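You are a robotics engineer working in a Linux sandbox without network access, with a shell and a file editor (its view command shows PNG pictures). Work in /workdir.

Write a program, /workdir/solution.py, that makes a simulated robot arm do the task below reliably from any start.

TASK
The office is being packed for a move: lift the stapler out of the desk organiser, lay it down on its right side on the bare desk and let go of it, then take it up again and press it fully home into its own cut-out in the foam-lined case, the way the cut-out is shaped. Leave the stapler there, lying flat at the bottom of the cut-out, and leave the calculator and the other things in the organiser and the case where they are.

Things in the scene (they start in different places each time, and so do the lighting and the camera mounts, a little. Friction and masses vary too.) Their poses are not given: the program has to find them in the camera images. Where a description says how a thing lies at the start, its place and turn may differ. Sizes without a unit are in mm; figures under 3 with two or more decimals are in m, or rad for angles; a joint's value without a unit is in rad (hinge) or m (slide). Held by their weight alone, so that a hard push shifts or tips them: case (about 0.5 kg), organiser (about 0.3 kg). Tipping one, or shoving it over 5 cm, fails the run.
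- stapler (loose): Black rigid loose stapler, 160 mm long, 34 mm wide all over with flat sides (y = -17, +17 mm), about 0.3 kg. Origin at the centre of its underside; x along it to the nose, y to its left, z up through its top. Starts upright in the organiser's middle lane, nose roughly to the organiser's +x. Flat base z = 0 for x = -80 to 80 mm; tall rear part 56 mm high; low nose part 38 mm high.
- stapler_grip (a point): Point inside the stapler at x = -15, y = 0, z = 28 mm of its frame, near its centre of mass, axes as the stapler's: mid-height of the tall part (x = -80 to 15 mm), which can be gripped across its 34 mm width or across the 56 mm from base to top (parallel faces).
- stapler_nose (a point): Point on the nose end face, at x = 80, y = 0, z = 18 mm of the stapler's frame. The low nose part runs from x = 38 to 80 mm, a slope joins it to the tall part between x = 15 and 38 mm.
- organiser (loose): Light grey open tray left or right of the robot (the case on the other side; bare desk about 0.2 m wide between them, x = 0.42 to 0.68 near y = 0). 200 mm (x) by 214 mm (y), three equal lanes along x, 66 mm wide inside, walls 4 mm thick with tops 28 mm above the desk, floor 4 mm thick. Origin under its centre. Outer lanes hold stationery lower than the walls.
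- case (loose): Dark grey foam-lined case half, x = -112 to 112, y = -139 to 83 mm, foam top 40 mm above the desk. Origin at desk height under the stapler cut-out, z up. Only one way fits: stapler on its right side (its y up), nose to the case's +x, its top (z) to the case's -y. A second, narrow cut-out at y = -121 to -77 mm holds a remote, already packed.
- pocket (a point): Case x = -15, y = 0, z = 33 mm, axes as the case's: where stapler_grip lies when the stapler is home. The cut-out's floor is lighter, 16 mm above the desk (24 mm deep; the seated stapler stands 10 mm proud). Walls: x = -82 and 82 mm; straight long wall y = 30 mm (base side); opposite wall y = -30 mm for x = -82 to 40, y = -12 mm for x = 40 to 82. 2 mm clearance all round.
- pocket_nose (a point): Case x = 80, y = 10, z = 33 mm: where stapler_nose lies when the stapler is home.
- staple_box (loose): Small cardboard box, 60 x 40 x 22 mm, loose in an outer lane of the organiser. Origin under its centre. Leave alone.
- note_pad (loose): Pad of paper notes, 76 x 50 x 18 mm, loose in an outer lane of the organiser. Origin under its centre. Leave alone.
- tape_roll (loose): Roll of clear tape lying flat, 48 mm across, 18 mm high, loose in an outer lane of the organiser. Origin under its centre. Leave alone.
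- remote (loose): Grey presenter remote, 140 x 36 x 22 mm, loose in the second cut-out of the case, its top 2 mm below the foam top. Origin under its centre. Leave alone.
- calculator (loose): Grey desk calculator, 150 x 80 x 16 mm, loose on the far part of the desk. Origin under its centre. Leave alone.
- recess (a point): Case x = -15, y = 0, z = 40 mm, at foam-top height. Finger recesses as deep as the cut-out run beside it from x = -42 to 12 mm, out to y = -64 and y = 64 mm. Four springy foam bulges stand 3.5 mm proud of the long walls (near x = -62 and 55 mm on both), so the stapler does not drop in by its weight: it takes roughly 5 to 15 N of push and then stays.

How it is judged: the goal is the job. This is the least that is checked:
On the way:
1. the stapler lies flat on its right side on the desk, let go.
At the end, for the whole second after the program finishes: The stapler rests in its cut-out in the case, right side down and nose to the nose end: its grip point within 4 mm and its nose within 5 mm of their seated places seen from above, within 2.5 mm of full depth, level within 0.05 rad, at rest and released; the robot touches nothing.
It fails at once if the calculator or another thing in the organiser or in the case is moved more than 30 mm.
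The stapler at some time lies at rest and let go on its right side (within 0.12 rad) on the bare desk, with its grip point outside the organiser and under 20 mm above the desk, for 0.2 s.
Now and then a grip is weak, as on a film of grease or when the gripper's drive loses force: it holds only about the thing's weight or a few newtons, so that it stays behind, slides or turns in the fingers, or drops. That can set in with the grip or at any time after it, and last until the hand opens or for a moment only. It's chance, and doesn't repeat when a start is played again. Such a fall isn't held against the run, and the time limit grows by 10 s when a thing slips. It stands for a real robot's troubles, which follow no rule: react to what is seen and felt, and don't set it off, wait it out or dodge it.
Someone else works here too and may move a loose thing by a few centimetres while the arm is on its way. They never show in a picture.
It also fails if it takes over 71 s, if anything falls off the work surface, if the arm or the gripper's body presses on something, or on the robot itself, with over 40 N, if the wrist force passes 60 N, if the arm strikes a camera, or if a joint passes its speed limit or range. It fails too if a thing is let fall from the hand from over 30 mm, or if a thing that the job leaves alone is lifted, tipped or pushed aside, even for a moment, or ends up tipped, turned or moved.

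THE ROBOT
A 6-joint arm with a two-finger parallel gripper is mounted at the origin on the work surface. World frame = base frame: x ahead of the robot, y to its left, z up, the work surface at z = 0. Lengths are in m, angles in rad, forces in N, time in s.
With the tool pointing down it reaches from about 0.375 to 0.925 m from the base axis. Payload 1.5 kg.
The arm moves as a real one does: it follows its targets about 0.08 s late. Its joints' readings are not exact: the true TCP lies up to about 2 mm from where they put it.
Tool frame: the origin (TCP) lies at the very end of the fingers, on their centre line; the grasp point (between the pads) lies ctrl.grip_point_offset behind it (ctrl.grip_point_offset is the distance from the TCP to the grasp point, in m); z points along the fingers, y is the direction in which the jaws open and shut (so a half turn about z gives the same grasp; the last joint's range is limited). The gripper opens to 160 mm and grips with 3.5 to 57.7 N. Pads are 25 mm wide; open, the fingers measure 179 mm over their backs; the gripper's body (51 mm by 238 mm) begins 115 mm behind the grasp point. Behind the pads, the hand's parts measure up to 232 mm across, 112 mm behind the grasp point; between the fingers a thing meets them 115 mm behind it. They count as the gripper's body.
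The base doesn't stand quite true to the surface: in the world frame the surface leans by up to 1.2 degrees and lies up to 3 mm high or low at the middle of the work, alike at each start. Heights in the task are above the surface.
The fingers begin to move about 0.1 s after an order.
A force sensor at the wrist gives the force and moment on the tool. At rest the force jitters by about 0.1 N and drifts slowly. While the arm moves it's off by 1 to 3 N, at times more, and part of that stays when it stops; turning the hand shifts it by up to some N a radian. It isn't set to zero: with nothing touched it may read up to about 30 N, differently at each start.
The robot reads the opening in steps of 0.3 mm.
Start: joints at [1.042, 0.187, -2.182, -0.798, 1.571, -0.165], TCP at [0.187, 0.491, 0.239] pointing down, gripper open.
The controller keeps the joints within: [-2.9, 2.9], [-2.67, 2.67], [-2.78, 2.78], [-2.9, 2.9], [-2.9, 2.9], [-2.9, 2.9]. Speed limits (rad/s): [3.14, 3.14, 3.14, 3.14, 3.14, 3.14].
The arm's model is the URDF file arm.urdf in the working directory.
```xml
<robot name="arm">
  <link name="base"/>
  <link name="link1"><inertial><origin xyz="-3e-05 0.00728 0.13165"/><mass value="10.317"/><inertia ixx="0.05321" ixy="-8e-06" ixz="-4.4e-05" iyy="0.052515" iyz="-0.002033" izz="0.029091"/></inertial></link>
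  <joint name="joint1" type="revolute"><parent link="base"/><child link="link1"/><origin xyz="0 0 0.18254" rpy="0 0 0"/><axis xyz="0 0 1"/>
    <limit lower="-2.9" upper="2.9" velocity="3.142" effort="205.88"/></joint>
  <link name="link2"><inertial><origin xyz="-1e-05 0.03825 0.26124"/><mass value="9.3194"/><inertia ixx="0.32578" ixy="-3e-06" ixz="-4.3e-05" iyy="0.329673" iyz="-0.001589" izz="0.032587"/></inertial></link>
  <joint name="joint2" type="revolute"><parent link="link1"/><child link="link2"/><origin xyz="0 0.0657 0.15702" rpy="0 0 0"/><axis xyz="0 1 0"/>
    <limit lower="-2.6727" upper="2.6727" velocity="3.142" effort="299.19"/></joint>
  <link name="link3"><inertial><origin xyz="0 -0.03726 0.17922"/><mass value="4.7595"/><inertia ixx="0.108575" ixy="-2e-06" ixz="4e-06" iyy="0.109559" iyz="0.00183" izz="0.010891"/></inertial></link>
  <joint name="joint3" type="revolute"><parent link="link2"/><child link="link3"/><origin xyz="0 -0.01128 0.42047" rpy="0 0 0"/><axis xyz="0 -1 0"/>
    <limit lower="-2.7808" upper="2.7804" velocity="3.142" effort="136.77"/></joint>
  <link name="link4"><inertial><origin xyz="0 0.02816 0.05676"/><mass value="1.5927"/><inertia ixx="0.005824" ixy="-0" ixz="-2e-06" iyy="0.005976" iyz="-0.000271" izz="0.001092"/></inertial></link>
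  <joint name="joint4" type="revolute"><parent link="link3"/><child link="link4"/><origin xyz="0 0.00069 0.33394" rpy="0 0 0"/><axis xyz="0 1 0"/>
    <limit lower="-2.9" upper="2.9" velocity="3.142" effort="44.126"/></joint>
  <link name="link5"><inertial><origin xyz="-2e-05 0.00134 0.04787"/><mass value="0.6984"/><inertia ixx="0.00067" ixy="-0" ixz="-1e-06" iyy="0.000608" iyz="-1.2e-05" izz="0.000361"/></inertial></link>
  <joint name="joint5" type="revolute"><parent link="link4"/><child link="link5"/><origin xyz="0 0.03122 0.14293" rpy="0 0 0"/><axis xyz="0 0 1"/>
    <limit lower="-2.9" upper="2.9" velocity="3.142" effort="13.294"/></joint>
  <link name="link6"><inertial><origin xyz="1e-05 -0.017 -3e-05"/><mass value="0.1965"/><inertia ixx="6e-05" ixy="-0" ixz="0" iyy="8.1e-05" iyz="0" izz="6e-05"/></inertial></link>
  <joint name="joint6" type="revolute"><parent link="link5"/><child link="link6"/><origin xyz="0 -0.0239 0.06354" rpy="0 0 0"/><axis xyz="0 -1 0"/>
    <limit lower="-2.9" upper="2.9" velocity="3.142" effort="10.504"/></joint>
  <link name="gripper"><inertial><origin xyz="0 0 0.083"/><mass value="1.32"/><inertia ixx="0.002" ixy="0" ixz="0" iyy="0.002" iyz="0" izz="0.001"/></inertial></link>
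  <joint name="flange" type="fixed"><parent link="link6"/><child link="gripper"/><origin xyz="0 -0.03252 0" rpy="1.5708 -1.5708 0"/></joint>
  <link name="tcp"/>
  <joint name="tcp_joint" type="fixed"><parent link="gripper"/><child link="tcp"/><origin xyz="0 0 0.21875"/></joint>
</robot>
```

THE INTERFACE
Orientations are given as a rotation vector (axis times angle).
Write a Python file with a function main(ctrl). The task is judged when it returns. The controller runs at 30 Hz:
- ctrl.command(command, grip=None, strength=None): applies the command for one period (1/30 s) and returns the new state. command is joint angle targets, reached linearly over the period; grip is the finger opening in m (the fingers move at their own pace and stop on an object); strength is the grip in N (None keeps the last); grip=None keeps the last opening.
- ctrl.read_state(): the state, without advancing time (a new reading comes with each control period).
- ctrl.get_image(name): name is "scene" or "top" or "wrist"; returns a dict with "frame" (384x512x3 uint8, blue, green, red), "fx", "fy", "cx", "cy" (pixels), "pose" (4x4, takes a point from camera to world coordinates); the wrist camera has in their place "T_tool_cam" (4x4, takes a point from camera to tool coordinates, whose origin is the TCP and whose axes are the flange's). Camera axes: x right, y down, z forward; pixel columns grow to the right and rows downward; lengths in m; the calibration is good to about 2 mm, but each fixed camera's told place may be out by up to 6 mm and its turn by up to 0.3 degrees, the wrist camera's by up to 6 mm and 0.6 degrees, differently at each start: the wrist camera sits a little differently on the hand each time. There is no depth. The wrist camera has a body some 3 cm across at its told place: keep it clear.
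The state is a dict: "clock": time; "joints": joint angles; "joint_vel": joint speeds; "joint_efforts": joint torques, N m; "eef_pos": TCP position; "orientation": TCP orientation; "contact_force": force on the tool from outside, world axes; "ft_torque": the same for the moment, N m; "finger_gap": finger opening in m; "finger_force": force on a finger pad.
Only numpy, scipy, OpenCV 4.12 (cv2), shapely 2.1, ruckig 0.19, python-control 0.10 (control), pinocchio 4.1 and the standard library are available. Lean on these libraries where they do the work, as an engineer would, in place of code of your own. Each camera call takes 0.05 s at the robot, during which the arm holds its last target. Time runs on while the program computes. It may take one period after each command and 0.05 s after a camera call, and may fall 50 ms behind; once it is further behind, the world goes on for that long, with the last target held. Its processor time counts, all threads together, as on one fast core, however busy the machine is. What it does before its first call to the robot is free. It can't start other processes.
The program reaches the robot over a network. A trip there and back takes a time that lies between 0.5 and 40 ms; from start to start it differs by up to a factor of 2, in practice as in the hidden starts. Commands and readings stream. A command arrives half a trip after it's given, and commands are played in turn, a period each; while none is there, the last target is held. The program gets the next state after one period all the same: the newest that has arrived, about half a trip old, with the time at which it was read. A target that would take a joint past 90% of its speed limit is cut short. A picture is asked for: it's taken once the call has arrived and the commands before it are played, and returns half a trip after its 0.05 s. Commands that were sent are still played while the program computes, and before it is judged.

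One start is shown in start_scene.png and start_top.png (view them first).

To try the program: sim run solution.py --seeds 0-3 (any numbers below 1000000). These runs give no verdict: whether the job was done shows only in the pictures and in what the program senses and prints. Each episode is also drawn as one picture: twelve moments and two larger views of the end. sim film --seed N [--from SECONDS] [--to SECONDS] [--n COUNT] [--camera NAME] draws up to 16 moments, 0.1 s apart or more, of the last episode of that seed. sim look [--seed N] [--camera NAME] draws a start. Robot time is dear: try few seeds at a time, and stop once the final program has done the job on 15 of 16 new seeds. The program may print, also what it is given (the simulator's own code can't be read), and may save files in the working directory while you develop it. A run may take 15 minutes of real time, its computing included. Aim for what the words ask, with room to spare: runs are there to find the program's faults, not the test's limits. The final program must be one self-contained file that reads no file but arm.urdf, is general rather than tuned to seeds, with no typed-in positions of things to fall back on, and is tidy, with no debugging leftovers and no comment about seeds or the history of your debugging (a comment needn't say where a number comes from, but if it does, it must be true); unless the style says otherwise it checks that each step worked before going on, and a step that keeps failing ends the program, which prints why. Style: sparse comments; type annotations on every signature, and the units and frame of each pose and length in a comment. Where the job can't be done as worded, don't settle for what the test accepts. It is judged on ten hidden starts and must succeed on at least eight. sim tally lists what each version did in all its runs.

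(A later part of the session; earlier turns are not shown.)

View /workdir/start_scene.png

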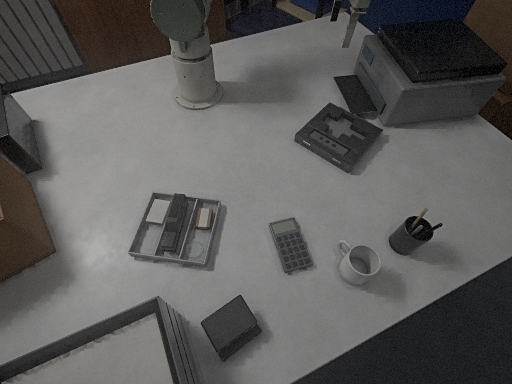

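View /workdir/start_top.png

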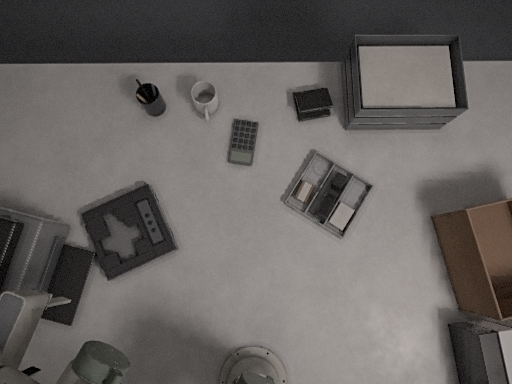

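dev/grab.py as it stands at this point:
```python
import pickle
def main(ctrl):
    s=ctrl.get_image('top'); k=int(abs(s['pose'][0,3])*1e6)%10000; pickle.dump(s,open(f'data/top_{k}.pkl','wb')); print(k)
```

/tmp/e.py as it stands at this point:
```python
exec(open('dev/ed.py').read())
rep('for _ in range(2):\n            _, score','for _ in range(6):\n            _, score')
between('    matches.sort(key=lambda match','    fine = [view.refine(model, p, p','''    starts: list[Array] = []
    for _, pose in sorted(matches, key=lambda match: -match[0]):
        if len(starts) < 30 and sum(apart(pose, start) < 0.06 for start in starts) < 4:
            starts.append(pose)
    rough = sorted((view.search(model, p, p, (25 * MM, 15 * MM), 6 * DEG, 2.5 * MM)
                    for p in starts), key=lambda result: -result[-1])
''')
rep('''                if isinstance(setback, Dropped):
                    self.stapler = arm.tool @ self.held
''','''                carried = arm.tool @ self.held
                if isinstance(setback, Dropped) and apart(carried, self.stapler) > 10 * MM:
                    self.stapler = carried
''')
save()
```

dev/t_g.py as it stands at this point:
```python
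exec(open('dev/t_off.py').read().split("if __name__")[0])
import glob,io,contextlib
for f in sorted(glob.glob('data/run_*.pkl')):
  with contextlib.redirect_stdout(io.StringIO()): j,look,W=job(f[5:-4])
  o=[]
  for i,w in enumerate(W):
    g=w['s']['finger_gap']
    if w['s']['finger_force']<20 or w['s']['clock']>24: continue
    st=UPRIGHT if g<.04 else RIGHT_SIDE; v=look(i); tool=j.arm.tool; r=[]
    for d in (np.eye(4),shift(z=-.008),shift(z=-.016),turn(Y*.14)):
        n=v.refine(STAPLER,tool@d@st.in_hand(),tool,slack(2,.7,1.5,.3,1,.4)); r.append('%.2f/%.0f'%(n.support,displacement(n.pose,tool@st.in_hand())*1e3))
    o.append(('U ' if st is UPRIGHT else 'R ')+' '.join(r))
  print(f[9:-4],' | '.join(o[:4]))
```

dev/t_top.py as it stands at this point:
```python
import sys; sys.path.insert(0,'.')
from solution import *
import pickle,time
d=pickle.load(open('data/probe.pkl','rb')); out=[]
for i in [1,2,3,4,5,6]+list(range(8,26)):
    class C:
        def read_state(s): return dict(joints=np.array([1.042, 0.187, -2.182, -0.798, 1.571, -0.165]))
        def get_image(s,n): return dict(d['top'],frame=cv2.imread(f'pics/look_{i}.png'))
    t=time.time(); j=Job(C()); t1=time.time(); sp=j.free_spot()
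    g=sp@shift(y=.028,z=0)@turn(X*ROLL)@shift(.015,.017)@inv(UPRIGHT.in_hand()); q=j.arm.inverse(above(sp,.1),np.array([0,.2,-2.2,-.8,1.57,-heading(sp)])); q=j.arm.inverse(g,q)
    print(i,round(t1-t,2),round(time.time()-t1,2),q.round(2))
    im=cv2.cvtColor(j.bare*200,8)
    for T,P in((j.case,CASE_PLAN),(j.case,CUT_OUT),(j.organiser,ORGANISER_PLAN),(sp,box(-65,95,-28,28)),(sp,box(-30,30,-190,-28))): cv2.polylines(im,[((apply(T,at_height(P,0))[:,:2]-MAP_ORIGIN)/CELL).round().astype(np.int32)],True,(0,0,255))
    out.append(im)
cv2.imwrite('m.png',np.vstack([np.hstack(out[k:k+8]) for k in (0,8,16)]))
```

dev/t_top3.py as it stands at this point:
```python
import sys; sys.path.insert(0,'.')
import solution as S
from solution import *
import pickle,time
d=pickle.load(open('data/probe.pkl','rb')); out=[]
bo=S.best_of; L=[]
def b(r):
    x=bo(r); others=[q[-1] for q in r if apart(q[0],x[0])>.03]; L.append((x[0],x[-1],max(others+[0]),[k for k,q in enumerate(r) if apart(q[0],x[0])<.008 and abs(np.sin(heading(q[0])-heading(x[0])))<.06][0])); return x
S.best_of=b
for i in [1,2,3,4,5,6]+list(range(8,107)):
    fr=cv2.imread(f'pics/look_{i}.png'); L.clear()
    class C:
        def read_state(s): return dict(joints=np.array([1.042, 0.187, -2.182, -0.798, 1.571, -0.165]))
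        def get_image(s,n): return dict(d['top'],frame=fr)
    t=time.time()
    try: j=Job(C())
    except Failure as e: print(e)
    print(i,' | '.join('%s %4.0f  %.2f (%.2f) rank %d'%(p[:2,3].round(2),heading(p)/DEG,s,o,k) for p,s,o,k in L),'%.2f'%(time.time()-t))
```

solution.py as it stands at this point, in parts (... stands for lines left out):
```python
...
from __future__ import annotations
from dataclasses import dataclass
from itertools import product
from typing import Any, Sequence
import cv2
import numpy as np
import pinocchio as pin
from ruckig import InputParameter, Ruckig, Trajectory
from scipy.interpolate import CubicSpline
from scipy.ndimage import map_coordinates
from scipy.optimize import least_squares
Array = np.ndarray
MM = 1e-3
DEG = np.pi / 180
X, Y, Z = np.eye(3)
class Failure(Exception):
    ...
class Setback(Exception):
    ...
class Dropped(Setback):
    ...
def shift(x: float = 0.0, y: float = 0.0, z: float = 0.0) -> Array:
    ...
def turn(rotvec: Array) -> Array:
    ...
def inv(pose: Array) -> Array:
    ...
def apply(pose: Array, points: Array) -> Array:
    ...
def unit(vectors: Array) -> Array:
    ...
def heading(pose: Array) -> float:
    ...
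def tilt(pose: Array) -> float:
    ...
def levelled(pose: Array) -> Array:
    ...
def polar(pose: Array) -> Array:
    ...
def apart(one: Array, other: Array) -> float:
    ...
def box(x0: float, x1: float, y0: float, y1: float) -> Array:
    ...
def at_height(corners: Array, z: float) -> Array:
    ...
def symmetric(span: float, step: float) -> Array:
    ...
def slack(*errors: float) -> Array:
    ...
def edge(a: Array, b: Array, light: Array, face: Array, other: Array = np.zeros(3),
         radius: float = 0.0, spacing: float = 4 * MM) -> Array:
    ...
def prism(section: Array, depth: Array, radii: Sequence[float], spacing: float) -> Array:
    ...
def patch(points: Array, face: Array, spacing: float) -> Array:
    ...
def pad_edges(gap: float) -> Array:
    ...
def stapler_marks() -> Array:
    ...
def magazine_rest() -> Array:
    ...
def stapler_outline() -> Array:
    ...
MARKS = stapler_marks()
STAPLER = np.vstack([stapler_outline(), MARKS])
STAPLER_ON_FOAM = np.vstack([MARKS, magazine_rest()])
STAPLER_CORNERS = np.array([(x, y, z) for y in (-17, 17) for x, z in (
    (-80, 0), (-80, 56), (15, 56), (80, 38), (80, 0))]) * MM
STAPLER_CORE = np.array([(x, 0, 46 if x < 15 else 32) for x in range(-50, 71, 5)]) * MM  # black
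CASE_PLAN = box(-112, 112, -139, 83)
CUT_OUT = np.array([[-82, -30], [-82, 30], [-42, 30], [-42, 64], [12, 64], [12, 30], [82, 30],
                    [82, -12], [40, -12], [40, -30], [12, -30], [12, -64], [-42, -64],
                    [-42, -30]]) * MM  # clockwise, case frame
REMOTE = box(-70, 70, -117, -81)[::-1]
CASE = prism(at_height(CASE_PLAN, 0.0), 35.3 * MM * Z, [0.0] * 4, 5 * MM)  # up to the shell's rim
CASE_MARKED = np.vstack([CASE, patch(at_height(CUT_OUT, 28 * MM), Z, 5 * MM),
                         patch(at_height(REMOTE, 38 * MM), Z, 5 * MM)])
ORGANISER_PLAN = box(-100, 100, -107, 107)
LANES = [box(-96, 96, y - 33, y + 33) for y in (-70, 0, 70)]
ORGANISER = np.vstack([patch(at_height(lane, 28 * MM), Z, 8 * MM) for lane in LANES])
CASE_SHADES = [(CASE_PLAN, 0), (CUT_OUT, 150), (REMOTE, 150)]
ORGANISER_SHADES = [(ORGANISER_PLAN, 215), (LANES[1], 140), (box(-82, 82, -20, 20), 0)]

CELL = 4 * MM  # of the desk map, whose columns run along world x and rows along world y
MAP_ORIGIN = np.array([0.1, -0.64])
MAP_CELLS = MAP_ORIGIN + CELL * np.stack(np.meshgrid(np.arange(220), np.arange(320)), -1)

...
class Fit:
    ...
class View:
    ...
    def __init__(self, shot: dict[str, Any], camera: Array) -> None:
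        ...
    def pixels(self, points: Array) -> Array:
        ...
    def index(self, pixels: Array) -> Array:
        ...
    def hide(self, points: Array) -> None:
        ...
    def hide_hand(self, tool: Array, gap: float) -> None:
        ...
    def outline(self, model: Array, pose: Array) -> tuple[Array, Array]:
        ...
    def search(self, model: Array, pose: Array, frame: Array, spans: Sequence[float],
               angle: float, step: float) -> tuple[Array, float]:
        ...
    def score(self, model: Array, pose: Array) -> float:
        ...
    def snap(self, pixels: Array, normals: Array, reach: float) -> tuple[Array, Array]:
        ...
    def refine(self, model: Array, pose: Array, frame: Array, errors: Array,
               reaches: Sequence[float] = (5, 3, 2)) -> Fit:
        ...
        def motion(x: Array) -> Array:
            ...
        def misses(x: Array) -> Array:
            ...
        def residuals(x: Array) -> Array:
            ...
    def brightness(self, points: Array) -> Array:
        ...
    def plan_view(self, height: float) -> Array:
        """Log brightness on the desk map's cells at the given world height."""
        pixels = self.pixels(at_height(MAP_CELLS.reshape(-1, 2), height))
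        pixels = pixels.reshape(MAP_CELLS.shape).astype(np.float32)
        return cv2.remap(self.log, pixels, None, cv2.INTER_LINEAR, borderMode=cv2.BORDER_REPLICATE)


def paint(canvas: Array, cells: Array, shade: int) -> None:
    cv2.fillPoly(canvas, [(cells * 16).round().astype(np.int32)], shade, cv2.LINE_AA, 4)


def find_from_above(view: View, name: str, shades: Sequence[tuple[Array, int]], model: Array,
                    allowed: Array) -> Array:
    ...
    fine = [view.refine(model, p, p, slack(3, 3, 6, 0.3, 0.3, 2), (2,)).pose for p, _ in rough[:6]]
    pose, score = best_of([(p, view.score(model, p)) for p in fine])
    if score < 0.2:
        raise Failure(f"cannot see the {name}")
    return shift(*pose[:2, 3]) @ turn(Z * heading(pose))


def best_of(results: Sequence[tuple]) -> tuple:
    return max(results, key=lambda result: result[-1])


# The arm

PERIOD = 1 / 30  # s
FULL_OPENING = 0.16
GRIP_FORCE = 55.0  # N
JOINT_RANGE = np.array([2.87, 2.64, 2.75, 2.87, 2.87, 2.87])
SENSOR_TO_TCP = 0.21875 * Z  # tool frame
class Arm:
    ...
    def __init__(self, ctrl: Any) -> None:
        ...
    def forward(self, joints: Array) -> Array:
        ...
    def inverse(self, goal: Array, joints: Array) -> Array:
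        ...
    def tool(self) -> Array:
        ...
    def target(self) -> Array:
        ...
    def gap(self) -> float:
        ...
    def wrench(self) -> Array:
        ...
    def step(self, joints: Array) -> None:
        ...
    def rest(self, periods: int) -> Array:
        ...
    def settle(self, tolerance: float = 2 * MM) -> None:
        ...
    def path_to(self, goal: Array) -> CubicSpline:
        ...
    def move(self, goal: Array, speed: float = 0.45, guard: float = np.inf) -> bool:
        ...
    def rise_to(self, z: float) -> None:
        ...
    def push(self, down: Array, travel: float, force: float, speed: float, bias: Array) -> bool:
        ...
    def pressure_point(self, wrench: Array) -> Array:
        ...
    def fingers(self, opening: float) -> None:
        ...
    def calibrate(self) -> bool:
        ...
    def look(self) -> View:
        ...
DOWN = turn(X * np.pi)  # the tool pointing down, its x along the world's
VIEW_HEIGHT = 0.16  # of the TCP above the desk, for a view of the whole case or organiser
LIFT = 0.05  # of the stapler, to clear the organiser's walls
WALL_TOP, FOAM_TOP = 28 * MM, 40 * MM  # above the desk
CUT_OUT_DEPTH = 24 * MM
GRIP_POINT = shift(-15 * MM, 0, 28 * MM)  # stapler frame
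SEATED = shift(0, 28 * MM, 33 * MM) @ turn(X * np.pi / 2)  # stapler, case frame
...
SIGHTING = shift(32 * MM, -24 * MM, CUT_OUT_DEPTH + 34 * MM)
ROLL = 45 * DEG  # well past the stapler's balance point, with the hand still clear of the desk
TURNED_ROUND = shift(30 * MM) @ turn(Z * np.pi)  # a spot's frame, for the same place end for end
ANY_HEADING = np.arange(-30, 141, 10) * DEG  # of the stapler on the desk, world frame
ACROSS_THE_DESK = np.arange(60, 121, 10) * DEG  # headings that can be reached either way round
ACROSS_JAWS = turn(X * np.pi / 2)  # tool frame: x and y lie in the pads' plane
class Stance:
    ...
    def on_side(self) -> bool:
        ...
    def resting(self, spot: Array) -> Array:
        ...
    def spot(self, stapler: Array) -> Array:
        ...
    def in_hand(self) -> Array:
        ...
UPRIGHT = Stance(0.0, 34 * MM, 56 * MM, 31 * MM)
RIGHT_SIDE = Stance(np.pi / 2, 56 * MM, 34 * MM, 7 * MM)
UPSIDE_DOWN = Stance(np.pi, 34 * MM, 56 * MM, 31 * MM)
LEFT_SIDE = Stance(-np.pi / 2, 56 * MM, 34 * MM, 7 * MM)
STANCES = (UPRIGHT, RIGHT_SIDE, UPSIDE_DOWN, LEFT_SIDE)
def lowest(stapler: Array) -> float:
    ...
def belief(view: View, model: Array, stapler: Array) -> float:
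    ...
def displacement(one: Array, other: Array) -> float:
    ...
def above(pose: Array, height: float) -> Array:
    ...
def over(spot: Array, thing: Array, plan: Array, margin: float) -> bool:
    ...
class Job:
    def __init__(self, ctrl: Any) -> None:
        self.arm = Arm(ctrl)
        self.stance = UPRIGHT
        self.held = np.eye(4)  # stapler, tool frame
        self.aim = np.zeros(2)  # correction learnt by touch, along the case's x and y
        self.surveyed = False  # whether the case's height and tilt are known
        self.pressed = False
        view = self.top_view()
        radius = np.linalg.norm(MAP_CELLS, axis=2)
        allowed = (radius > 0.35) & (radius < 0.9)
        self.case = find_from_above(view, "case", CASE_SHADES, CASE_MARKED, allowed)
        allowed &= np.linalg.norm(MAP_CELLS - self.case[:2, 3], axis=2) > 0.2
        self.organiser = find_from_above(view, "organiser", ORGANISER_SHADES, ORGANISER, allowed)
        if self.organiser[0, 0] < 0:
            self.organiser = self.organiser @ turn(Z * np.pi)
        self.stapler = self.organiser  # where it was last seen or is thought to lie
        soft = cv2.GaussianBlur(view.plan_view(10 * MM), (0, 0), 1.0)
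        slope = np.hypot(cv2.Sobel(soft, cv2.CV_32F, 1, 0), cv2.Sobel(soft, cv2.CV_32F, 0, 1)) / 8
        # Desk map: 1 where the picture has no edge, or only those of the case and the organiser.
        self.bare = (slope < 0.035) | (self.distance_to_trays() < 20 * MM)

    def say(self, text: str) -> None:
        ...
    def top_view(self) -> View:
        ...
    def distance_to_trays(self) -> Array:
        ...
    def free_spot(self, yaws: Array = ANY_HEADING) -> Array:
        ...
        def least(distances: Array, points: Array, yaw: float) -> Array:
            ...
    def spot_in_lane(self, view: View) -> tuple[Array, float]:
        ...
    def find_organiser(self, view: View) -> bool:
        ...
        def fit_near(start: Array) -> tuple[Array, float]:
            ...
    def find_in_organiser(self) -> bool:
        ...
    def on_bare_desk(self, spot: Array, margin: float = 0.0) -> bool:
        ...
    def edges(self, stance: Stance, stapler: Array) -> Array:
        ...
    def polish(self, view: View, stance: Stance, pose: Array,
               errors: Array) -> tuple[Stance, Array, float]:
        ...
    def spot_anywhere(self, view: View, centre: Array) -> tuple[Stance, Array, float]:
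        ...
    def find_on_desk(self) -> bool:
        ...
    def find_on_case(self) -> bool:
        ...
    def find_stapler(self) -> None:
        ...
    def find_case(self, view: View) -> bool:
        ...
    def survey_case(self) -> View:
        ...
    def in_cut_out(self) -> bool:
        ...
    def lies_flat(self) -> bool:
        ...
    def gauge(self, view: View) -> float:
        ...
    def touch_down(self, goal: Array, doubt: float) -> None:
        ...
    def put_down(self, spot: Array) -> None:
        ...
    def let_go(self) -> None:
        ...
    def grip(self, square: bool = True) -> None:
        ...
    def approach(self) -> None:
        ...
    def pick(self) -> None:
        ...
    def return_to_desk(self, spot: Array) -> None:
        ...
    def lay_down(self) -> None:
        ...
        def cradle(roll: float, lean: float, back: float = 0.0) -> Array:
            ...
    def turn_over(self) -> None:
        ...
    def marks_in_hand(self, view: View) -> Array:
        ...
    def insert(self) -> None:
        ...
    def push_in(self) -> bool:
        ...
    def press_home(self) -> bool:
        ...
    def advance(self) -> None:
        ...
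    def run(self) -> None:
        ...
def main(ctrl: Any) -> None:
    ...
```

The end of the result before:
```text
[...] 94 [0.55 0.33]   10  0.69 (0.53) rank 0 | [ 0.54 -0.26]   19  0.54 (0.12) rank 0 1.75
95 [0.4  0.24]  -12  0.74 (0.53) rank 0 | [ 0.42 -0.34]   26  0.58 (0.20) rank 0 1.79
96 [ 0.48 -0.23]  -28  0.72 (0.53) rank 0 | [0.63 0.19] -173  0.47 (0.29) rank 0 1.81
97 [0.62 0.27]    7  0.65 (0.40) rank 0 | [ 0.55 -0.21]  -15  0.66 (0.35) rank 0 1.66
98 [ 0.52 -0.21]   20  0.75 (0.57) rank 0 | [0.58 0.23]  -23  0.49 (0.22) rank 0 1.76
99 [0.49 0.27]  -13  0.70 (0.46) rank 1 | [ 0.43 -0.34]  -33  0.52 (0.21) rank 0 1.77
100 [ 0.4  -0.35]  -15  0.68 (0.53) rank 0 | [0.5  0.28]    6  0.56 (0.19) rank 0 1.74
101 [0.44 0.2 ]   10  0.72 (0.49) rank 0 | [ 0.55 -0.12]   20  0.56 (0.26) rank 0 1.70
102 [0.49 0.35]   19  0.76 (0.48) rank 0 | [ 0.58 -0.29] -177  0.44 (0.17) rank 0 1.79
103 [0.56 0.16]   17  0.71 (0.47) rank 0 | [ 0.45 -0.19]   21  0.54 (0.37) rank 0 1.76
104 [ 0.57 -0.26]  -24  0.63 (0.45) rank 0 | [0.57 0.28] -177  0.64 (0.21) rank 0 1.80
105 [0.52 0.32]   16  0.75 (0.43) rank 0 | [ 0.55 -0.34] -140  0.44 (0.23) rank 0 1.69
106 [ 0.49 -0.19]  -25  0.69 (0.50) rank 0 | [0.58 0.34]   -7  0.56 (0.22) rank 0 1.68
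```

```bash
cd /workdir && sim run dev/grab.py --seeds 14-17,216-230,246-255 | grep -c ran; ls data/top_* | wc -l
cat > dev/t_top4.py <<'EOF'
import sys; sys.path.insert(0,'.')
import solution as S
from solution import *
import pickle,time,glob,os
out=[]; bo=S.best_of; L=[]
def b(r):
    x=bo(r); others=[q[-1] for q in r if apart(q[0],x[0])>.03 or abs(np.sin(heading(q[0])-heading(x[0])))>.3]; L.append((x[0],x[-1],max(others+[0]))); return x
S.best_of=b
shots=[pickle.load(open(f,'rb')) for f in sorted(glob.glob('data/top_*'),key=os.path.getmtime)]+[pickle.load(open(f,'rb'))['ims'][0] for f in sorted(glob.glob('data/run_*'))]
if len(sys.argv)>1:
    d=pickle.load(open('data/probe.pkl','rb')); shots=[dict(d['top'],frame=cv2.imread(f'pics/look_{i}.png')) for i in range(57,107)]
for i,s in enumerate(shots):
    L.clear()
    class C:
        def read_state(_): return dict(joints=np.zeros(6))
        def get_image(_,n): return s
    t=time.time()
    try: j=Job(C())
    except Failure as e: print(e)
    print(i,np.array(s['pose'])[:3,3].round(3),' | '.join('%s %4.0f  %.2f (%.2f)'%(p[:2,3].round(2),heading(p)/DEG,q,o) for p,q,o in L),'%.2f'%(time.time()-t))
    m=cv2.cvtColor((np.exp(View(s,np.array(s['pose'])).plan_view(0.03))-15).astype(np.uint8),8)
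    for T,P in((L[0][0],CASE_PLAN),(L[0][0],CUT_OUT),(L[1][0],ORGANISER_PLAN),(L[1][0],LANES[1])): cv2.polylines(m,[((apply(T,at_height(P,0))[:,:2]-MAP_ORIGIN)/CELL).round().astype(np.int32)],True,(0,0,255))
    cv2.putText(m,str(i),(45,35),0,.5,(0,255,255)); out.append(m[15:305,40:])
out+=[out[0]*0]*(-len(out)%10)
cv2.imwrite('m.png',np.vstack([np.hstack(out[k:k+10]) for k in range(0,len(out),10)]))
EOF
python3 dev/t_top4.py
```

View /workdir/m.png

```text
29
30
0 [ 0.355 -0.02   1.179] [ 0.54 -0.32] -163  0.50 (0.42) | [0.36 0.59]  164  0.33 (0.25) 1.56
1 [ 0.381 -0.028  1.2  ] [ 0.51 -0.29]   19  0.69 (0.46) | [0.51 0.18]   19  0.63 (0.21) 1.53
2 [ 0.388 -0.016  1.193] [0.54 0.29]   -7  0.70 (0.49) | [ 0.55 -0.29]   24  0.61 (0.16) 1.52
3 [ 0.359 -0.049  1.203] [ 0.46 -0.38]   -8  0.66 (0.41) | [0.51 0.24]   26  0.66 (0.15) 1.56
4 [ 0.357 -0.024  1.207] [0.47 0.32] -114  0.50 (0.49) | [ 0.48 -0.37]  158  0.44 (0.21) 1.55
5 [ 0.377 -0.028  1.214] [0.56 0.32]    7  0.51 (0.40) | [ 0.47 -0.34]  131  0.65 (0.36) 1.52
6 [ 0.366 -0.031  1.183] [0.47 0.43]    3  0.60 (0.54) | [ 0.52 -0.27] -174  0.45 (0.19) 1.60
7 [ 0.389 -0.015  1.212] [0.55 0.36]    5  0.72 (0.43) | [ 0.61 -0.25]    5  0.61 (0.31) 1.58
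8 [ 0.356 -0.015  1.183] [ 0.42 -0.35]   25  0.73 (0.45) | [0.59 0.28]  -20  0.60 (0.19) 1.63
9 [ 0.366 -0.039  1.214] [ 0.48 -0.31]   22  0.67 (0.53) | [0.49 0.26]   26  0.63 (0.16) 1.62
10 [ 0.351 -0.03   1.198] [0.46 0.16]    9  0.73 (0.50) | [ 0.52 -0.31]  -21  0.63 (0.20) 1.60
11 [ 0.359 -0.026  1.183] [ 0.53 -0.24]   19  0.75 (0.48) | [0.62 0.19]  149  0.49 (0.26) 1.60
12 [ 0.358 -0.046  1.215] [ 0.46 -0.2 ]  -10  0.77 (0.53) | [0.51 0.25]   24  0.50 (0.28) 1.60
13 [ 0.386 -0.048  1.198] [ 0.46 -0.18]  -20  0.69 (0.46) | [0.45 0.25]    9  0.55 (0.31) 1.60
14 [ 0.371 -0.039  1.204] [0.46 0.27]   17  0.62 (0.48) | [ 0.53 -0.26]  137  0.51 (0.15) 1.67
15 [ 0.383 -0.013  1.194] [0.5  0.24]  -14  0.67 (0.49) | [ 0.48 -0.23]   -4  0.62 (0.35) 1.59
16 [ 0.385 -0.047  1.194] [ 0.51 -0.28]   -6  0.77 (0.47) | [0.53 0.31]   46  0.62 (0.25) 1.60
17 [ 0.39  -0.036  1.179] [0.54 0.28]  -12  0.68 (0.49) | [ 0.61 -0.25] -144  0.44 (0.24) 1.62
18 [ 0.379 -0.027  1.194] [0.55 0.33]  -11  0.66 (0.48) | [ 0.58 -0.21] -167  0.53 (0.37) 1.62
19 [ 0.347 -0.018  1.21 ] [ 0.42 -0.21]   25  0.68 (0.54) | [0.52 0.19]   29  0.59 (0.22) 1.55
20 [ 0.377 -0.02   1.193] [0.59 0.25]   11  0.73 (0.50) | [ 0.5  -0.36] -148  0.49 (0.32) 1.57
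21 [ 0.35  -0.034  1.189] [0.59 0.22]    3  0.81 (0.57) | [ 0.59 -0.29] -143  0.53 (0.33) 1.61
22 [ 0.385 -0.046  1.18 ] [0.43 0.38]  104  0.42 (0.38) | [ 0.5  -0.34]  163  0.64 (0.41) 1.64
23 [ 0.361 -0.031  1.194] [ 0.51 -0.34]  -24  0.75 (0.47) | [0.59 0.26]  152  0.57 (0.21) 1.66
24 [ 0.371 -0.009  1.185] [0.47 0.27]  -14  0.81 (0.51) | [ 0.43 -0.17]  176  0.59 (0.36) 1.80
25 [ 0.375 -0.02   1.197] [0.44 0.4 ]   -5  0.67 (0.45) | [ 0.61 -0.2 ]  176  0.50 (0.13) 1.74
26 [ 0.388 -0.024  1.194] [0.56 0.27]    3  0.76 (0.57) | [ 0.45 -0.39]  -22  0.48 (0.21) 1.62
27 [ 0.355 -0.023  1.206] [0.58 0.21]   10  0.61 (0.50) | [ 0.45 -0.17]   15  0.50 (0.22) 1.57
28 [ 0.372 -0.036  1.196] [ 0.5 -0.3]  -17  0.70 (0.51) | [0.54 0.2 ]    3  0.54 (0.34) 1.58
29 [ 0.373 -0.042  1.204] [ 0.52 -0.33]    4  0.76 (0.50) | [0.5  0.21]   16  0.59 (0.17) 1.60
30 [ 0.351 -0.04   1.204] [0.54 0.26]  -22  0.77 (0.55) | [ 0.52 -0.24]  144  0.51 (0.17) 1.58
31 [ 0.374 -0.027  1.208] [ 0.54 -0.35]    4  0.72 (0.50) | [0.47 0.27]  -35  0.50 (0.33) 1.64
32 [ 0.385 -0.031  1.209] [ 0.42 -0.24]  -12  0.77 (0.52) | [0.54 0.32]  -18  0.43 (0.16) 1.69
33 [ 0.38  -0.019  1.199] [0.57 0.25]   14  0.75 (0.52) | [ 0.57 -0.3 ]   -5  0.63 (0.19) 1.64
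34 [ 0.361 -0.016  1.193] [ 0.39 -0.25]  -11  0.72 (0.51) | [0.57 0.24]  155  0.56 (0.16) 1.68
35 [ 0.386 -0.035  1.211] [0.56 0.28]  -18  0.74 (0.48) | [ 0.45 -0.37] -158  0.59 (0.39) 1.60
36 [ 0.356 -0.036  1.213] [0.51 0.25]  -24  0.71 (0.50) | [ 0.38 -0.38]  159  0.60 (0.22) 1.58
37 [ 0.377 -0.051  1.2  ] [0.57 0.19]  -24  0.72 (0.52) | [ 0.5  -0.23] -155  0.52 (0.39) 1.67
38 [ 0.357 -0.024  1.207] [0.47 0.32] -114  0.50 (0.49) | [ 0.48 -0.37]  158  0.44 (0.21) 1.70
39 [ 0.387 -0.042  1.195] [0.53 0.26]   -6  0.79 (0.54) | [ 0.48 -0.24] -177  0.44 (0.25) 1.68
40 [ 0.381 -0.028  1.2  ] [ 0.51 -0.29]   19  0.69 (0.46) | [0.51 0.18]   19  0.63 (0.21) 1.65
41 [ 0.348 -0.036  1.185] [ 0.43 -0.19]  -14  0.74 (0.52) | [0.45 0.29]   14  0.62 (0.33) 1.63
42 [ 0.368 -0.019  1.195] [ 0.42 -0.2 ]  -17  0.63 (0.44) | [0.61 0.27]  137  0.59 (0.16) 1.62
43 [ 0.349 -0.028  1.203] [ 0.6 -0.2]   23  0.82 (0.53) | [0.61 0.25]  -33  0.46 (0.35) 1.65
44 [ 0.36  -0.011  1.21 ] [0.44 0.2 ]  -21  0.71 (0.49) | [ 0.58 -0.21]  156  0.63 (0.32) 1.57
45 [ 0.36  -0.028  1.207] [ 0.62 -0.19]   14  0.79 (0.54) | [0.54 0.2 ] -149  0.44 (0.28) 1.58
```

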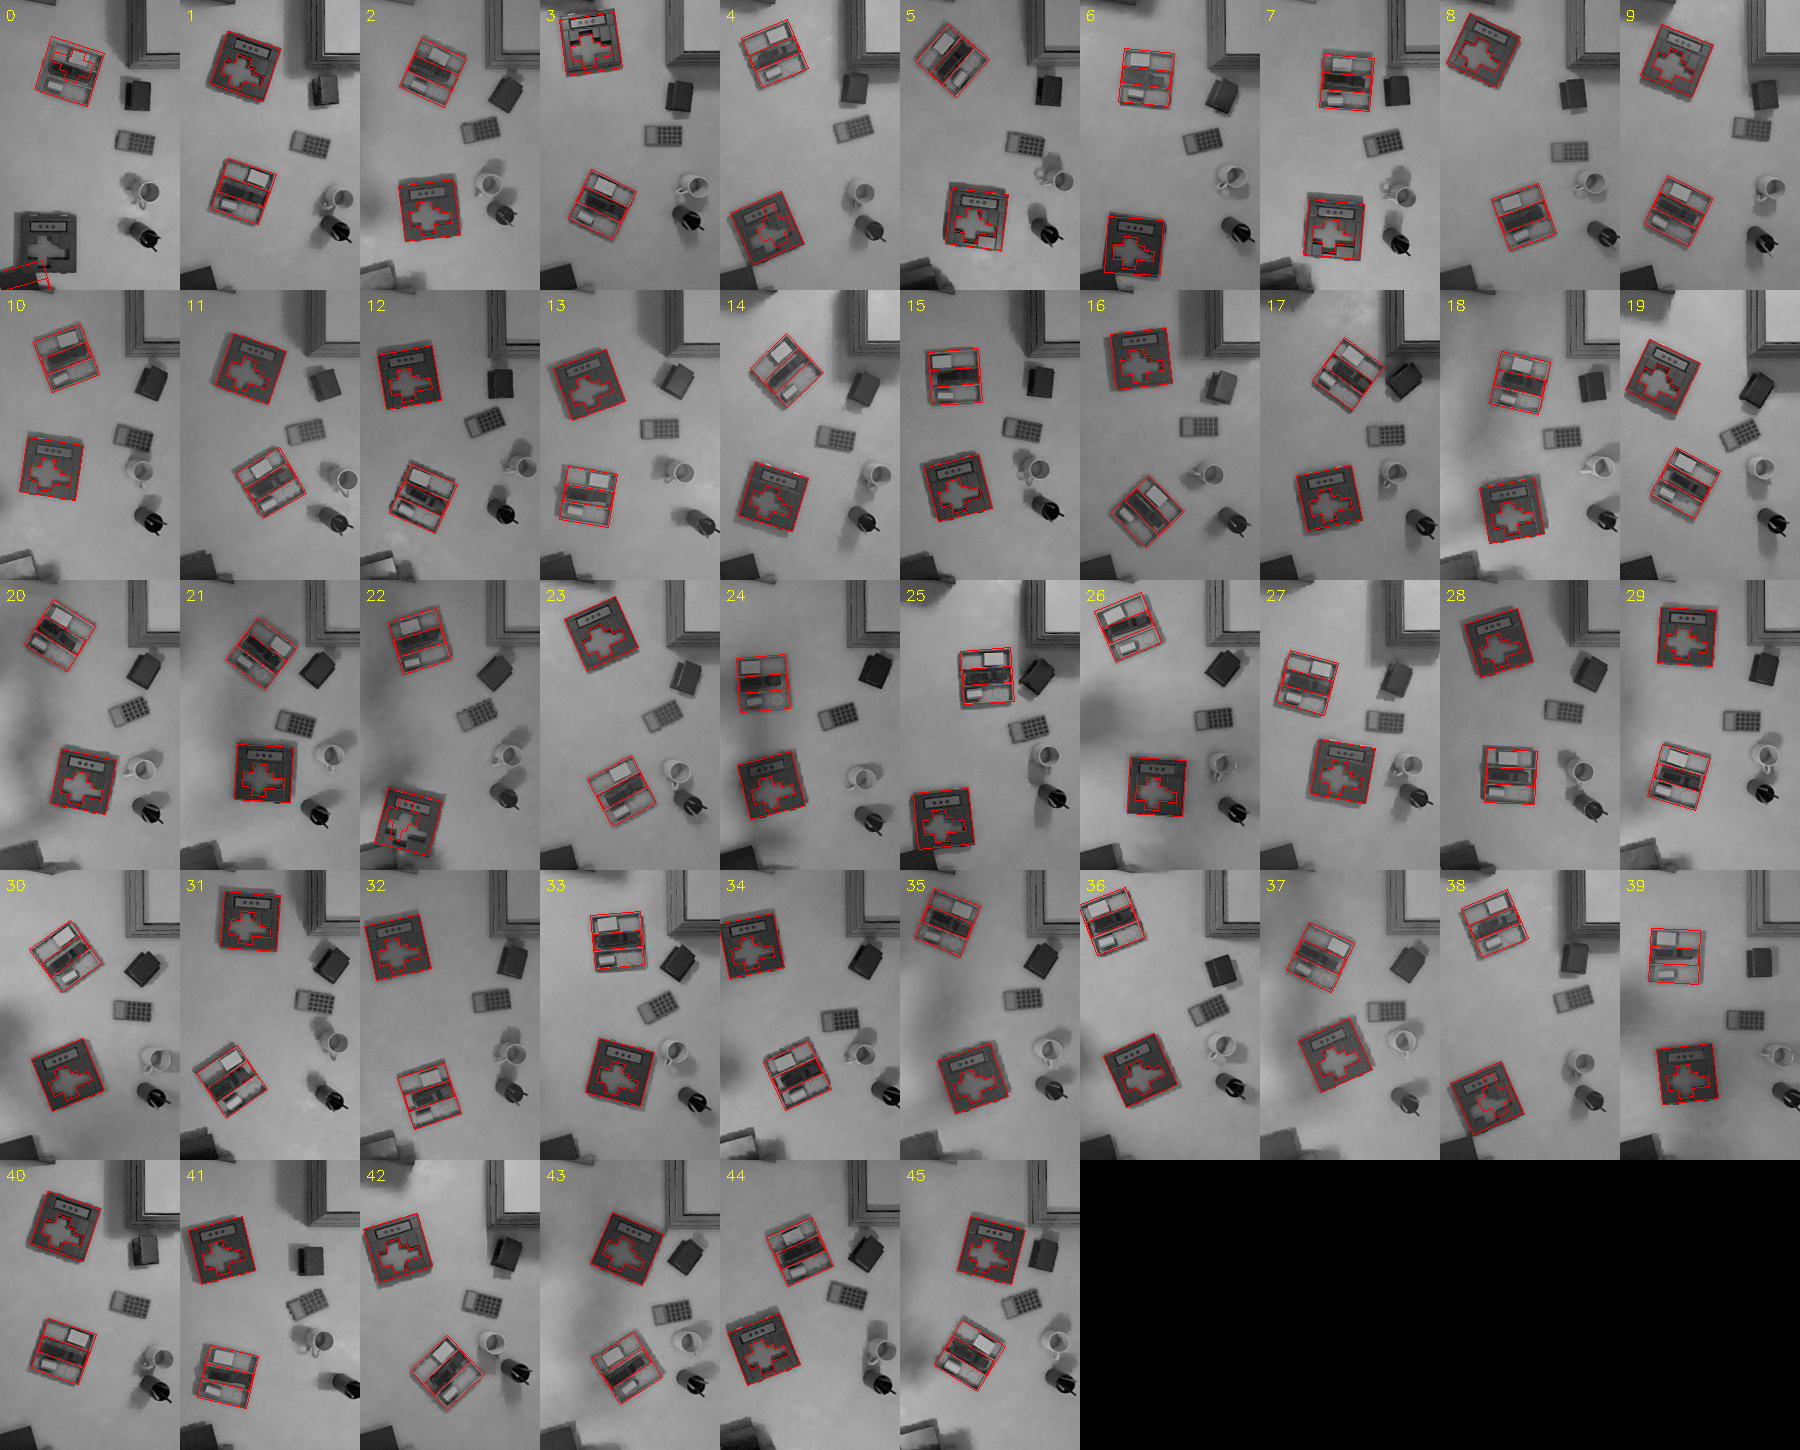

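```bash
cd /workdir && cp solution.py dev/sol_area.py && cat > /tmp/e.py <<'EOF'
exec(open('dev/ed.py').read())
between('def paint(canvas','def best_of','''def slopes(plan: Array) -> Array:
    """The gradient of a desk map, per cell."""
    soft = cv2.GaussianBlur(plan, (0, 0), 1.0)
    return np.dstack([cv2.Sobel(soft, cv2.CV_32F, *d, scale=1 / 8) for d in ((1, 0), (0, 1))])


def find_from_above(view: View, name: str, model: Array, yaws: Array, allowed: Array) -> Array:
    """Pose of a thing on the desk, its top edges tried at every allowed cell of the desk map."""
    top = model[(model[:, 2] > 20 * MM) & (np.abs(model[:, 5]) < 0.1)]
    half = int(np.linalg.norm(top[:, :2], axis=1).max() / CELL) + 2
    field = slopes(view.plan_view(top[:, 2].mean()))
    field /= np.hypot(np.linalg.norm(field, axis=2, keepdims=True), 0.03)
    field = cv2.copyMakeBorder(field, *[half] * 4, cv2.BORDER_CONSTANT)
    matches = []
    for yaw in yaws:
        rotation = turn(Z * yaw)[:2, :2].T
        columns, rows = (top[:, :2] @ rotation / CELL + half).round().astype(int).T
        template = np.zeros((2 * half + 1, 2 * half + 1, 2), np.float32)
        template[rows, columns] = unit(top[:, 6:8]) @ rotation
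        scores = cv2.matchTemplate(field, template, cv2.TM_CCORR)
        _, score, _, (column, row) = cv2.minMaxLoc(scores, allowed.astype(np.uint8))
        matches.append((shift(*MAP_CELLS[row, column]) @ turn(Z * yaw), score))
    fits = []
    for pose, _ in sorted(matches, key=lambda match: -match[-1])[:10]:
        pose, _ = view.search(model, pose, pose, (8 * MM, 8 * MM), 2 * DEG, 2 * MM)
        pose = view.refine(model, pose, pose, slack(3, 3, 6, 0.3, 0.3, 2), (2,)).pose
        fits.append((pose, view.score(model, pose)))
    pose, score = best_of(fits)
    if score < 0.2:
        raise Failure(f"cannot see the {name}")
    return shift(*pose[:2, 3]) @ turn(Z * heading(pose))


''')
between('CASE_SHADES =','\nCELL =','')
between('        self.case = find_from_above','        self.stapler = self.organiser','''        yaws = np.arange(-90, 270, 3) * DEG
        self.case = find_from_above(view, "case", CASE_MARKED, yaws, allowed)
        allowed &= np.linalg.norm(MAP_CELLS - self.case[:2, 3], axis=2) > 0.2
        self.organiser = find_from_above(view, "organiser", ORGANISER, yaws[:60], allowed)
''')
between('        soft = cv2.GaussianBlur(view.plan_view','        # Desk map: 1','''        slope = np.linalg.norm(slopes(view.plan_view(10 * MM)), axis=2)
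''')
save()
EOF
python3 /tmp/e.py; python3 dev/t_top4.py
```

```text
0 [ 0.355 -0.02   1.179] [0.45 0.42]   -0  0.69 (0.51) | [ 0.55 -0.29]   17  0.61 (0.26) 1.27
1 [ 0.381 -0.028  1.2  ] [ 0.51 -0.29]   21  0.72 (0.58) | [0.51 0.18]   19  0.63 (0.30) 1.26
2 [ 0.388 -0.016  1.193] [0.54 0.29]   -9  0.72 (0.50) | [ 0.55 -0.29]   24  0.61 (0.30) 1.21
3 [ 0.359 -0.049  1.203] [ 0.46 -0.38]   -8  0.66 (0.64) | [0.51 0.24]   26  0.66 (0.39) 1.23
4 [ 0.357 -0.024  1.207] [0.46 0.36]  -22  0.77 (0.45) | [ 0.48 -0.37]  -22  0.45 (0.40) 1.18
5 [ 0.377 -0.028  1.214] [0.56 0.32]    9  0.54 (0.38) | [ 0.47 -0.34]  -49  0.64 (0.32) 1.20
6 [ 0.366 -0.031  1.183] [0.47 0.42]    8  0.74 (0.54) | [ 0.52 -0.2 ]    6  0.43 (0.36) 1.16
7 [ 0.389 -0.015  1.212] [0.55 0.36]    4  0.69 (0.47) | [ 0.61 -0.25]    4  0.60 (0.36) 1.16
8 [ 0.356 -0.015  1.183] [ 0.42 -0.35]   23  0.75 (0.50) | [0.59 0.28]  -20  0.60 (0.29) 1.17
9 [ 0.366 -0.039  1.214] [ 0.48 -0.31]   22  0.68 (0.55) | [0.49 0.26]   26  0.64 (0.31) 1.17
10 [ 0.351 -0.03   1.198] [0.46 0.16]    9  0.73 (0.50) | [ 0.52 -0.31]  -21  0.64 (0.28) 1.17
11 [ 0.359 -0.026  1.183] [ 0.53 -0.24]   19  0.76 (0.49) | [0.62 0.19]  -31  0.48 (0.37) 1.21
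12 [ 0.358 -0.046  1.215] [ 0.46 -0.2 ]  -10  0.77 (0.53) | [0.52 0.22]  -66  0.36 (0.31) 1.21
13 [ 0.386 -0.048  1.198] [ 0.46 -0.18]  -20  0.69 (0.44) | [0.45 0.24]   10  0.55 (0.36) 1.24
14 [ 0.371 -0.039  1.204] [0.46 0.27]   17  0.62 (0.47) | [ 0.53 -0.26]  -44  0.51 (0.38) 1.24
15 [ 0.383 -0.013  1.194] [0.5  0.24]  -14  0.68 (0.50) | [ 0.48 -0.23]   -4  0.63 (0.35) 1.20
16 [ 0.385 -0.047  1.194] [ 0.51 -0.28]   -6  0.76 (0.49) | [0.53 0.31]   46  0.62 (0.37) 1.19
17 [ 0.39  -0.036  1.179] [0.54 0.28]  -10  0.71 (0.49) | [ 0.57 -0.19]   36  0.49 (0.27) 1.21
18 [ 0.379 -0.027  1.194] [0.55 0.33]  -12  0.73 (0.53) | [ 0.58 -0.21]   14  0.53 (0.39) 1.31
19 [ 0.347 -0.018  1.21 ] [ 0.42 -0.21]   25  0.69 (0.59) | [0.49 0.25]   29  0.53 (0.29) 1.29
20 [ 0.377 -0.02   1.193] [0.59 0.25]   11  0.74 (0.53) | [ 0.5  -0.36]   32  0.48 (0.45) 1.29
21 [ 0.35  -0.034  1.189] [0.59 0.22]    3  0.81 (0.57) | [ 0.59 -0.29]   37  0.54 (0.28) 1.34
22 [ 0.385 -0.046  1.18 ] [0.45 0.41]   14  0.64 (0.38) | [ 0.5  -0.34]  -17  0.65 (0.27) 1.31
23 [ 0.361 -0.031  1.194] [ 0.51 -0.34]  -25  0.76 (0.52) | [0.59 0.26]  -29  0.58 (0.23) 1.34
24 [ 0.371 -0.009  1.185] [0.47 0.27]  -14  0.81 (0.54) | [ 0.43 -0.17]   -5  0.59 (0.28) 1.34
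25 [ 0.375 -0.02   1.197] [0.43 0.4 ]   -4  0.69 (0.40) | [ 0.61 -0.13]   -4  0.49 (0.39) 1.31
26 [ 0.388 -0.024  1.194] [0.56 0.27]    2  0.81 (0.57) | [ 0.45 -0.39]  -23  0.50 (0.27) 1.30
27 [ 0.355 -0.023  1.206] [0.58 0.21]   10  0.62 (0.45) | [ 0.45 -0.17]   15  0.50 (0.34) 1.33
28 [ 0.372 -0.036  1.196] [ 0.5 -0.3]  -17  0.70 (0.51) | [0.54 0.2 ]    3  0.54 (0.38) 1.31
29 [ 0.373 -0.042  1.204] [ 0.52 -0.33]    4  0.76 (0.53) | [0.5  0.21]   16  0.59 (0.39) 1.34
30 [ 0.351 -0.04   1.204] [0.54 0.26]  -23  0.80 (0.55) | [ 0.49 -0.27]  -40  0.37 (0.36) 1.27
31 [ 0.374 -0.027  1.208] [ 0.54 -0.35]    4  0.72 (0.51) | [0.43 0.21]  -35  0.47 (0.38) 1.19
32 [ 0.385 -0.031  1.209] [ 0.42 -0.24]  -12  0.77 (0.52) | [0.51 0.26]  -18  0.43 (0.33) 1.29
33 [ 0.38  -0.019  1.199] [0.57 0.25]   14  0.75 (0.52) | [ 0.57 -0.3 ]   -5  0.63 (0.39) 1.27
34 [ 0.361 -0.016  1.193] [ 0.39 -0.25]  -11  0.73 (0.56) | [0.57 0.24]  -25  0.56 (0.37) 1.29
35 [ 0.386 -0.035  1.211] [0.56 0.28]  -20  0.75 (0.54) | [ 0.45 -0.37]   22  0.60 (0.40) 1.28
36 [ 0.356 -0.036  1.213] [0.51 0.24]  -26  0.71 (0.49) | [ 0.41 -0.31]  -21  0.58 (0.39) 1.23
37 [ 0.377 -0.051  1.2  ] [0.57 0.19]  -24  0.71 (0.52) | [ 0.5  -0.23]   25  0.53 (0.36) 1.27
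38 [ 0.357 -0.024  1.207] [0.46 0.36]  -22  0.77 (0.45) | [ 0.48 -0.37]  -22  0.45 (0.40) 1.22
39 [ 0.387 -0.042  1.195] [0.53 0.26]   -6  0.80 (0.54) | [ 0.48 -0.24]    3  0.45 (0.26) 1.25
40 [ 0.381 -0.028  1.2  ] [ 0.51 -0.29]   21  0.72 (0.58) | [0.51 0.18]   19  0.63 (0.30) 1.31
41 [ 0.348 -0.036  1.185] [ 0.43 -0.19]  -14  0.74 (0.48) | [0.45 0.29]   14  0.62 (0.29) 1.24
42 [ 0.368 -0.019  1.195] [ 0.42 -0.2 ]  -17  0.63 (0.44) | [0.61 0.27]  -43  0.61 (0.25) 1.22
43 [ 0.349 -0.028  1.203] [ 0.6 -0.2]   23  0.81 (0.54) | [0.61 0.25]  -33  0.46 (0.35) 1.23
44 [ 0.36  -0.011  1.21 ] [0.44 0.2 ]  -20  0.72 (0.49) | [ 0.58 -0.21]  -24  0.63 (0.34) 1.23
45 [ 0.36  -0.028  1.207] [ 0.62 -0.19]   14  0.79 (0.52) | [0.54 0.2 ]   31  0.44 (0.34) 1.27
```

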